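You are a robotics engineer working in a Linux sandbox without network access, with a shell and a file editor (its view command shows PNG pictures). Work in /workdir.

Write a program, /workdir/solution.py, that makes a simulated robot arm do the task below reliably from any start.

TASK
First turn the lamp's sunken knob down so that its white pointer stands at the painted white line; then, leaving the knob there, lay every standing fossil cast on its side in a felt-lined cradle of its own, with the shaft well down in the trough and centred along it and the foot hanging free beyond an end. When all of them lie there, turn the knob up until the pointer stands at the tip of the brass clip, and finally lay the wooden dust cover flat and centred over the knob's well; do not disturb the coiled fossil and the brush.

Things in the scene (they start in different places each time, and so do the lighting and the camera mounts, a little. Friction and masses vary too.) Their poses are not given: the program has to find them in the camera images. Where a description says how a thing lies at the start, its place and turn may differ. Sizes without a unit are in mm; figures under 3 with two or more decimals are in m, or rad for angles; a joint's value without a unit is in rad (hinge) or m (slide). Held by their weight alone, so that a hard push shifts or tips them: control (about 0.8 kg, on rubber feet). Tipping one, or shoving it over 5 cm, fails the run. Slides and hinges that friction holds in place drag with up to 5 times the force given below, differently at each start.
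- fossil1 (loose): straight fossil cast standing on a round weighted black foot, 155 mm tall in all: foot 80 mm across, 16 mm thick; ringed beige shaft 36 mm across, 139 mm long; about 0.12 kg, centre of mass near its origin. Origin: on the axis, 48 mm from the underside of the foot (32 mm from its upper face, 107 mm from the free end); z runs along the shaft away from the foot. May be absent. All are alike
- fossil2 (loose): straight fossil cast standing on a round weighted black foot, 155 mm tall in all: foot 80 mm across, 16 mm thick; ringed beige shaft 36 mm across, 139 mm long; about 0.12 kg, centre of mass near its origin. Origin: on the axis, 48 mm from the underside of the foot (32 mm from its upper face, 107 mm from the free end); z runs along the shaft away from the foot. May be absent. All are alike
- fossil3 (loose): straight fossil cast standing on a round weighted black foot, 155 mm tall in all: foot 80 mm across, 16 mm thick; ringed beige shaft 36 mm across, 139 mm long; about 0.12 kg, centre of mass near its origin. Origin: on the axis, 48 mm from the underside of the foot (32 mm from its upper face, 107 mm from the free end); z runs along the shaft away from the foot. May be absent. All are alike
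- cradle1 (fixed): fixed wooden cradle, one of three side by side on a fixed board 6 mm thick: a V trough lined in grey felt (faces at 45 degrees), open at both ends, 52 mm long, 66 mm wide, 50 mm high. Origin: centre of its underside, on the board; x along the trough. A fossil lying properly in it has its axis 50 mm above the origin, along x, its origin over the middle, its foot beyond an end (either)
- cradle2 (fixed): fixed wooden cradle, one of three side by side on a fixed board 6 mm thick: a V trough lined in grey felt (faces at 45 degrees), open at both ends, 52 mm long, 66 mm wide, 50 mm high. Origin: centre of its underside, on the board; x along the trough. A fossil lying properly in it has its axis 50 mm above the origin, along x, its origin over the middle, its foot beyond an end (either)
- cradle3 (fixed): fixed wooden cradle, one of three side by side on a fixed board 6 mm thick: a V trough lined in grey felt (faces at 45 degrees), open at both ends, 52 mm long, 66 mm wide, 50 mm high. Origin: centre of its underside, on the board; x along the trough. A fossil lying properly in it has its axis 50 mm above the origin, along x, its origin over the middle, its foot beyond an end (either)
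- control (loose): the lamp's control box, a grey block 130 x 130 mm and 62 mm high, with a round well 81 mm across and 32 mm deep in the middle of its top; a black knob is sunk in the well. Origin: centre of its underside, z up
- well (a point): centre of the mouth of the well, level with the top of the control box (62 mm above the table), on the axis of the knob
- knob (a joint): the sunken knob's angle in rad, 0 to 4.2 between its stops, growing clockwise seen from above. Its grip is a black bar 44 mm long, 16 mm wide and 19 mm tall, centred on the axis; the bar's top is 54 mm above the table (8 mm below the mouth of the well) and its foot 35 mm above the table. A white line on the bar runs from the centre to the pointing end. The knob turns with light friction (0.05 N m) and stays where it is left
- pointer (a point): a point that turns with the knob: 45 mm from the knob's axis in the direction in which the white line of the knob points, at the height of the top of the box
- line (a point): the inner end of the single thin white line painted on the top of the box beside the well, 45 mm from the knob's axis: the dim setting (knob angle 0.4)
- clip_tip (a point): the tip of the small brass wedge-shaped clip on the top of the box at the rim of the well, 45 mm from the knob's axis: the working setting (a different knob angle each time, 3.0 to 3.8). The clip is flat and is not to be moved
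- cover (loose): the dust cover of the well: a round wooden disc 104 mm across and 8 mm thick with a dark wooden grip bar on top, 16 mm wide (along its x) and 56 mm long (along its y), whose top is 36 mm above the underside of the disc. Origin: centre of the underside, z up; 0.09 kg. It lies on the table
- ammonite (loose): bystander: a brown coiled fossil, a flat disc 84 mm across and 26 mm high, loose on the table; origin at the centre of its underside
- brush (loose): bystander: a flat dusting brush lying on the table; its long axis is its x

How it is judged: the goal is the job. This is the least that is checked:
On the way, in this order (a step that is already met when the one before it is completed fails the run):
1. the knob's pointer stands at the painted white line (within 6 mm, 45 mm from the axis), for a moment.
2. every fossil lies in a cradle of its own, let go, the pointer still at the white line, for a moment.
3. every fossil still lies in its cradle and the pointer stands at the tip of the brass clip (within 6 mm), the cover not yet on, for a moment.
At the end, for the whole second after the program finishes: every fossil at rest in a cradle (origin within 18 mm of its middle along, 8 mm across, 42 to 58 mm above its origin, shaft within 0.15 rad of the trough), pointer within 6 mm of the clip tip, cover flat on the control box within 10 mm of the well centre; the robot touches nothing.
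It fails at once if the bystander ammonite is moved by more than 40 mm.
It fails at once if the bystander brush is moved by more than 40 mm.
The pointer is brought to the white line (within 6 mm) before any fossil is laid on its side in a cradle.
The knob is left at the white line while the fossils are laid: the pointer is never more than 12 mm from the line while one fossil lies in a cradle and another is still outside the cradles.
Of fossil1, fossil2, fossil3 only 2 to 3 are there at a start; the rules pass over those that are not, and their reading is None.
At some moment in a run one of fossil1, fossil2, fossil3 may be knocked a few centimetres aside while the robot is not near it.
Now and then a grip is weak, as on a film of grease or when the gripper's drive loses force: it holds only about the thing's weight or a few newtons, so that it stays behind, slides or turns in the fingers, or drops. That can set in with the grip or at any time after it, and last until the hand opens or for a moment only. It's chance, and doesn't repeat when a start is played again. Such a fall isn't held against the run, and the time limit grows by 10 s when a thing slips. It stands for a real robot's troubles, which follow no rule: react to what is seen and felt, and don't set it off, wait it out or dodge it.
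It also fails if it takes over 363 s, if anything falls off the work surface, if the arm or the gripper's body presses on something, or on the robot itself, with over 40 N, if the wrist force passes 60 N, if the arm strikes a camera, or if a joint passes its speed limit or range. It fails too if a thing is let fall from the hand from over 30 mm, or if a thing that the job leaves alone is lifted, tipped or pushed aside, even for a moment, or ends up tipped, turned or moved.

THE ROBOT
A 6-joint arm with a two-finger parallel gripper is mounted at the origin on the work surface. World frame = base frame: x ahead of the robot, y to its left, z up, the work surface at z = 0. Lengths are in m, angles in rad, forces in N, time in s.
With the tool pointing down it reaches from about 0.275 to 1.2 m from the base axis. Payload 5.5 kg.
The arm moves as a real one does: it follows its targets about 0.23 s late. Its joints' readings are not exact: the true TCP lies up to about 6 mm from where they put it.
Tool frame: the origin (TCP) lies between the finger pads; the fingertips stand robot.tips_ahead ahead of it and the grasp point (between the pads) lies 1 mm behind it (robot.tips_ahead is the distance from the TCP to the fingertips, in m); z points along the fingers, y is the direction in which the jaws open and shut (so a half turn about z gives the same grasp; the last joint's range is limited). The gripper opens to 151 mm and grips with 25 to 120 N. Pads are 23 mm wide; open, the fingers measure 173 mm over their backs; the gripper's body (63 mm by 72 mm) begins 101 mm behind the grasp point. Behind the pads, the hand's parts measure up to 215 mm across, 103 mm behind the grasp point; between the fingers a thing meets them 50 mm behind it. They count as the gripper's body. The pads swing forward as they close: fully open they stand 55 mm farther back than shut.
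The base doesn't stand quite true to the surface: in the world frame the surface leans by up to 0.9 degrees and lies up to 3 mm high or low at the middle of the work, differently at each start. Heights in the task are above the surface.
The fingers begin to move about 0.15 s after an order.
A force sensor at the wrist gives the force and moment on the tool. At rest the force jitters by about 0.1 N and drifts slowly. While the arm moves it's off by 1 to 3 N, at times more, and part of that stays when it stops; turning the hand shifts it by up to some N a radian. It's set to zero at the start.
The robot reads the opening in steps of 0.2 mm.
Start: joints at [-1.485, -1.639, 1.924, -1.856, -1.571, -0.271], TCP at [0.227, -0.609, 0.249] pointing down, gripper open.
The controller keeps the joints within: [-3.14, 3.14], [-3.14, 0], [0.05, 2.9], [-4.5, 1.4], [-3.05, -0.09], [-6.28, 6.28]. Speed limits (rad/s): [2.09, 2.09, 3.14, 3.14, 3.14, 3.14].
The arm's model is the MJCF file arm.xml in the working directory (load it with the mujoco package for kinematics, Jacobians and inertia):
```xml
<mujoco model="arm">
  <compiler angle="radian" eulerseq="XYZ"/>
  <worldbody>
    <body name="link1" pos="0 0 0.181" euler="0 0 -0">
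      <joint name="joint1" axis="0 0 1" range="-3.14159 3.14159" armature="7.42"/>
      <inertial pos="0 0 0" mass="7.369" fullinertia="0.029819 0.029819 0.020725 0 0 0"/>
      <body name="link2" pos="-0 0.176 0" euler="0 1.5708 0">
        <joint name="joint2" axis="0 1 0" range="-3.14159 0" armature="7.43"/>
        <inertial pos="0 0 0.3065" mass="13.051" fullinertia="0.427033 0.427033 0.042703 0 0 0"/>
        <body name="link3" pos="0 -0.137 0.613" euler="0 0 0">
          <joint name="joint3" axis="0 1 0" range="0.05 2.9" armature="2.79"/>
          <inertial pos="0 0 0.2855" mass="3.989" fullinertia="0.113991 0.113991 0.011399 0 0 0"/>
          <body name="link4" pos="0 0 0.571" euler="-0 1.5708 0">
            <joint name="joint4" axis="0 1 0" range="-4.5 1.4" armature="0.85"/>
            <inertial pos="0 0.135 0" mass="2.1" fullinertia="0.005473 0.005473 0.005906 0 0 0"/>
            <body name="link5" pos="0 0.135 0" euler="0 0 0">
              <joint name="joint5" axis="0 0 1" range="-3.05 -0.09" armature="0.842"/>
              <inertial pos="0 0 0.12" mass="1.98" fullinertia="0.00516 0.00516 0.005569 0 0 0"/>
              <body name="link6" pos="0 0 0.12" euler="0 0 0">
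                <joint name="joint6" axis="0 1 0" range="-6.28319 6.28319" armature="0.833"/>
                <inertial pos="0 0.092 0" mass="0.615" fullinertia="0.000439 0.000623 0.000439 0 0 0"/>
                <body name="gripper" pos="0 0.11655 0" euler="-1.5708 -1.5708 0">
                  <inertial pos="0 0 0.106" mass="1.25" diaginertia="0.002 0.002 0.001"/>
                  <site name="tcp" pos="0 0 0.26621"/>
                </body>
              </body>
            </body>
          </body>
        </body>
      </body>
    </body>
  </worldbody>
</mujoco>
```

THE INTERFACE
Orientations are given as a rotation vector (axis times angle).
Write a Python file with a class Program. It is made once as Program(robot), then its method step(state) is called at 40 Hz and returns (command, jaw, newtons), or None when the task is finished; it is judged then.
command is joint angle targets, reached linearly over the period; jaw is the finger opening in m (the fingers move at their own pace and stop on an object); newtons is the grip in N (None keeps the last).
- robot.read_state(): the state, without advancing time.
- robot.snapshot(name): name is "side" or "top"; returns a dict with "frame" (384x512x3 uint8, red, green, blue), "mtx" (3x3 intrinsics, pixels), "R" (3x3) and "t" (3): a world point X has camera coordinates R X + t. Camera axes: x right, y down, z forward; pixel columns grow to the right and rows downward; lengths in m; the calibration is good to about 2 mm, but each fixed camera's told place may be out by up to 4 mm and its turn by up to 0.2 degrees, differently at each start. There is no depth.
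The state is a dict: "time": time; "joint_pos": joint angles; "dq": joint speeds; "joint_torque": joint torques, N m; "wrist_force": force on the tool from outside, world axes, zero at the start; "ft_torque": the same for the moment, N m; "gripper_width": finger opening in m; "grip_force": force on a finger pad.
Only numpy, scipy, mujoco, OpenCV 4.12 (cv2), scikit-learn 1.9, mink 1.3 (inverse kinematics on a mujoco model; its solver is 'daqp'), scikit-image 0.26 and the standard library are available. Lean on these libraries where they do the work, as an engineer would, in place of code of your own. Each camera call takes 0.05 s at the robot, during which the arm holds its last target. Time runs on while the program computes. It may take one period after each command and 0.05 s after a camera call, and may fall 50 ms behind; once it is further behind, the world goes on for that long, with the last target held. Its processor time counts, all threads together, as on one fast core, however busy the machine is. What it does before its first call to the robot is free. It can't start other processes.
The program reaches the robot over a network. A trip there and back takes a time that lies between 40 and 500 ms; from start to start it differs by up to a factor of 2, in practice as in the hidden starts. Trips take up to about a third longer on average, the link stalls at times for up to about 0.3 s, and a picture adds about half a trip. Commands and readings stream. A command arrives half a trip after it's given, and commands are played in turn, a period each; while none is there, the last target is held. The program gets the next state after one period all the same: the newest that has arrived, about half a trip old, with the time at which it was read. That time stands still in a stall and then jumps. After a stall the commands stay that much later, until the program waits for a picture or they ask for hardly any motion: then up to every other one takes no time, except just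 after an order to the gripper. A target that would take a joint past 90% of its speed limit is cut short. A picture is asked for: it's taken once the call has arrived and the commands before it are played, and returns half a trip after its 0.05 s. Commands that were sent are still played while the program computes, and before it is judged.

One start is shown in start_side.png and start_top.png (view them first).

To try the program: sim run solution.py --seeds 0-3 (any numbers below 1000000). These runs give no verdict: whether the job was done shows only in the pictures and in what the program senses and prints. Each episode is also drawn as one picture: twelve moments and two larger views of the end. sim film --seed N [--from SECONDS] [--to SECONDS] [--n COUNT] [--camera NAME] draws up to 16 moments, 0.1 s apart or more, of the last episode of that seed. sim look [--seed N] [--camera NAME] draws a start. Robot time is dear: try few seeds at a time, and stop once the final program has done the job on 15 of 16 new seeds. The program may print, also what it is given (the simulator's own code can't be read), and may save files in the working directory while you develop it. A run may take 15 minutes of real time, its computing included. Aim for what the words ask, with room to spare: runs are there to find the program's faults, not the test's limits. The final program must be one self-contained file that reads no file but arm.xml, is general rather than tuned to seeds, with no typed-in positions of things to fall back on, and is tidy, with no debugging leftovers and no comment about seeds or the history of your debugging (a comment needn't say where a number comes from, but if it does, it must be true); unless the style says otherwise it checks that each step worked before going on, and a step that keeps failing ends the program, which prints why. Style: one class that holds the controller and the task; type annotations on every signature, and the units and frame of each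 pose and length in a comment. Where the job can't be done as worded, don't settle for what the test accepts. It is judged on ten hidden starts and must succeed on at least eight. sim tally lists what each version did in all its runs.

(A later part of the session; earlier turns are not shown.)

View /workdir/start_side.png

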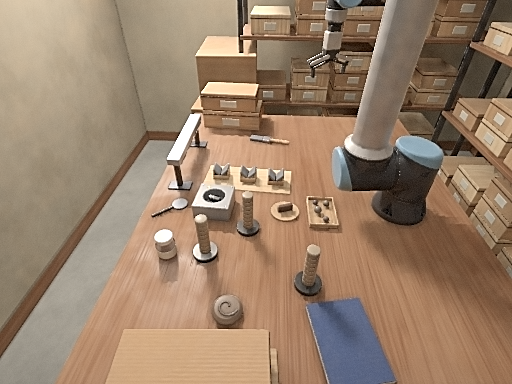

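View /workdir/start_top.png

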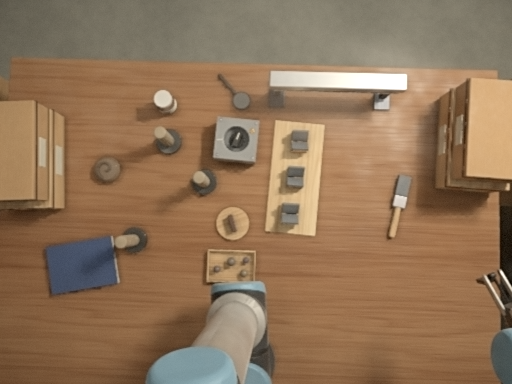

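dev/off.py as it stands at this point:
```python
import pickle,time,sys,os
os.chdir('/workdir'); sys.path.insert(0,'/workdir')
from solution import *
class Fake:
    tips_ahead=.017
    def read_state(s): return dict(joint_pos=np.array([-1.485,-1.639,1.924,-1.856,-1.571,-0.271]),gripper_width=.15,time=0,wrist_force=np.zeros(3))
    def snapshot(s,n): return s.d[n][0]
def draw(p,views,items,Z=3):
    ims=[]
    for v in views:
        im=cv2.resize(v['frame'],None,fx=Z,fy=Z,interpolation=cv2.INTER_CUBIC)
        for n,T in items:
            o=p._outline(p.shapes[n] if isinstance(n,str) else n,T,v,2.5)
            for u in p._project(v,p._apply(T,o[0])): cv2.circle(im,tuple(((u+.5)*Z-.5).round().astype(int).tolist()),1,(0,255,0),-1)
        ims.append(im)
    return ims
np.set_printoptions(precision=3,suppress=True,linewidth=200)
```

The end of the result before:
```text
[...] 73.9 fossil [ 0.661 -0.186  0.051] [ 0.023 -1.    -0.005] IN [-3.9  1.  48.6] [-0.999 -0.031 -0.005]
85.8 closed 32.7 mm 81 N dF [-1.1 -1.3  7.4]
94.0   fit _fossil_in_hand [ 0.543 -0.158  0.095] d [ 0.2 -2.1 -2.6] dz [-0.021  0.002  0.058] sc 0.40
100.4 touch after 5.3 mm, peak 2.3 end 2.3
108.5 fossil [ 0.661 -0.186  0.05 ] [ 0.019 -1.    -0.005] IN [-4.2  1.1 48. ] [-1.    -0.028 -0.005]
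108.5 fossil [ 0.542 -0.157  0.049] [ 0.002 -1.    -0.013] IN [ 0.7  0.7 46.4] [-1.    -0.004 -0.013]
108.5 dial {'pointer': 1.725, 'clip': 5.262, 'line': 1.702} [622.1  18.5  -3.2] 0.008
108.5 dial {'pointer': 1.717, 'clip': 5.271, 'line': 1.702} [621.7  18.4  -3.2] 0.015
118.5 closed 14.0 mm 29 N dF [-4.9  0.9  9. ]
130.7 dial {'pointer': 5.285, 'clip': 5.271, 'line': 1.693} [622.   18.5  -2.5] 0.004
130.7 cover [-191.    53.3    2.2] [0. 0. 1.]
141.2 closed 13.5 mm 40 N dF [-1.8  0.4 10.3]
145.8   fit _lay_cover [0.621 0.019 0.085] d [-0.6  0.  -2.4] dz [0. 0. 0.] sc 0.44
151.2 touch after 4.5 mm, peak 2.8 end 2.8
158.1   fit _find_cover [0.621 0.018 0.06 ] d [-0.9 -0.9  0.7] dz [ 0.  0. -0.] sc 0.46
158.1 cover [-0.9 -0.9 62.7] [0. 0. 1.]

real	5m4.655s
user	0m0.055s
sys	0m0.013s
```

```bash
cd /workdir; cat > dev/t14.py <<'E'
from off import *
import json
from skimage.registration import phase_cross_correlation as pcc
for c in('top','side'):
  for name,roi in (('all',np.s_[60:330,60:450]),('left',np.s_[100:350,40:200]),('right',np.s_[60:260,290:470])):
    o=[]
    for i in range(32):
        f=pickle.load(open(f'data/s{i}.pkl','rb'))[c][0]['frame'].astype(np.float32); Y=f@np.float32([.3,.59,.11])
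        def g(x,s):
            x=cv2.GaussianBlur(x,(0,0),s); m=np.hypot(cv2.Sobel(x,-1,1,0),cv2.Sobel(x,-1,0,1))[roi]; m=m-cv2.GaussianBlur(m,(0,0),4); return m*cv2.createHanningWindow(m.shape[::-1],cv2.CV_32F)**.3
        o.append(np.r_[pcc(g(f[...,0]-Y,.6),g(Y,1.2),upsample_factor=20,normalization=None)[0],pcc(g(f[...,2]-Y,.6),g(Y,1.2),upsample_factor=20,normalization=None)[0]])
    print(c,name,np.mean(o,0),np.std(o,0))
m=json.load(open('runs/ids.json')); p=Program(Fake()); ims=[]
for s,n in (('1',0),('3',0),('2',0),('5',0),('0',0)):
    d=pickle.load(open(f'runs/{m[s]}.pkl','rb')); t=[x for x in d['txt'] if 'look' in x and '_in_hand' in x][n]; k=int(t.split()[2])
    V=[p._prepare(v) for v in pickle.load(open(f'runs/{m[s]}_{k}.pkl','rb'))]
    f=[x for x in d['txt'] if 'fit _fossil_in_hand' in x][n]; import re
    a=[np.array(x.split(),float) for x in re.findall(r'\[(.*?)\]',f)]
    c=min(d['cradles'],key=lambda c:np.linalg.norm(c[:2,3]-a[0][:2])); T=p._aligned(np.eye(4),a[0],-c[:3,0]+a[2])
    ims.append(np.vstack([cv2.getRectSubPix(im,(400,400),tuple((p._project(v,p._apply(T,.03*UP))*6).tolist())) for v,im in zip(V,draw(p,V,[('fossil',T)],6))]))
cv2.imwrite('pics/t.png',np.hstack(ims)[...,::-1])
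E
python dev/t14.py
```

View /workdir/pics/t.png

```text
top all [-0.038 -0.109 -0.022  0.002] [0.081 0.123 0.103 0.143]
top left [ 0.003 -0.25   0.052 -0.228] [0.256 0.732 0.287 0.784]
top right [-0.183  0.125 -0.136 -0.006] [0.135 0.17  0.142 0.08 ]
side all [ 0.022 -0.027 -0.006 -0.011] [0.057 0.052 0.051 0.037]
side left [-0.177 -0.025 -0.167 -0.006] [0.089 0.087 0.116 0.087]
side right [ 0.127 -0.02   0.1   -0.   ] [0.094 0.068 0.089 0.056]
```

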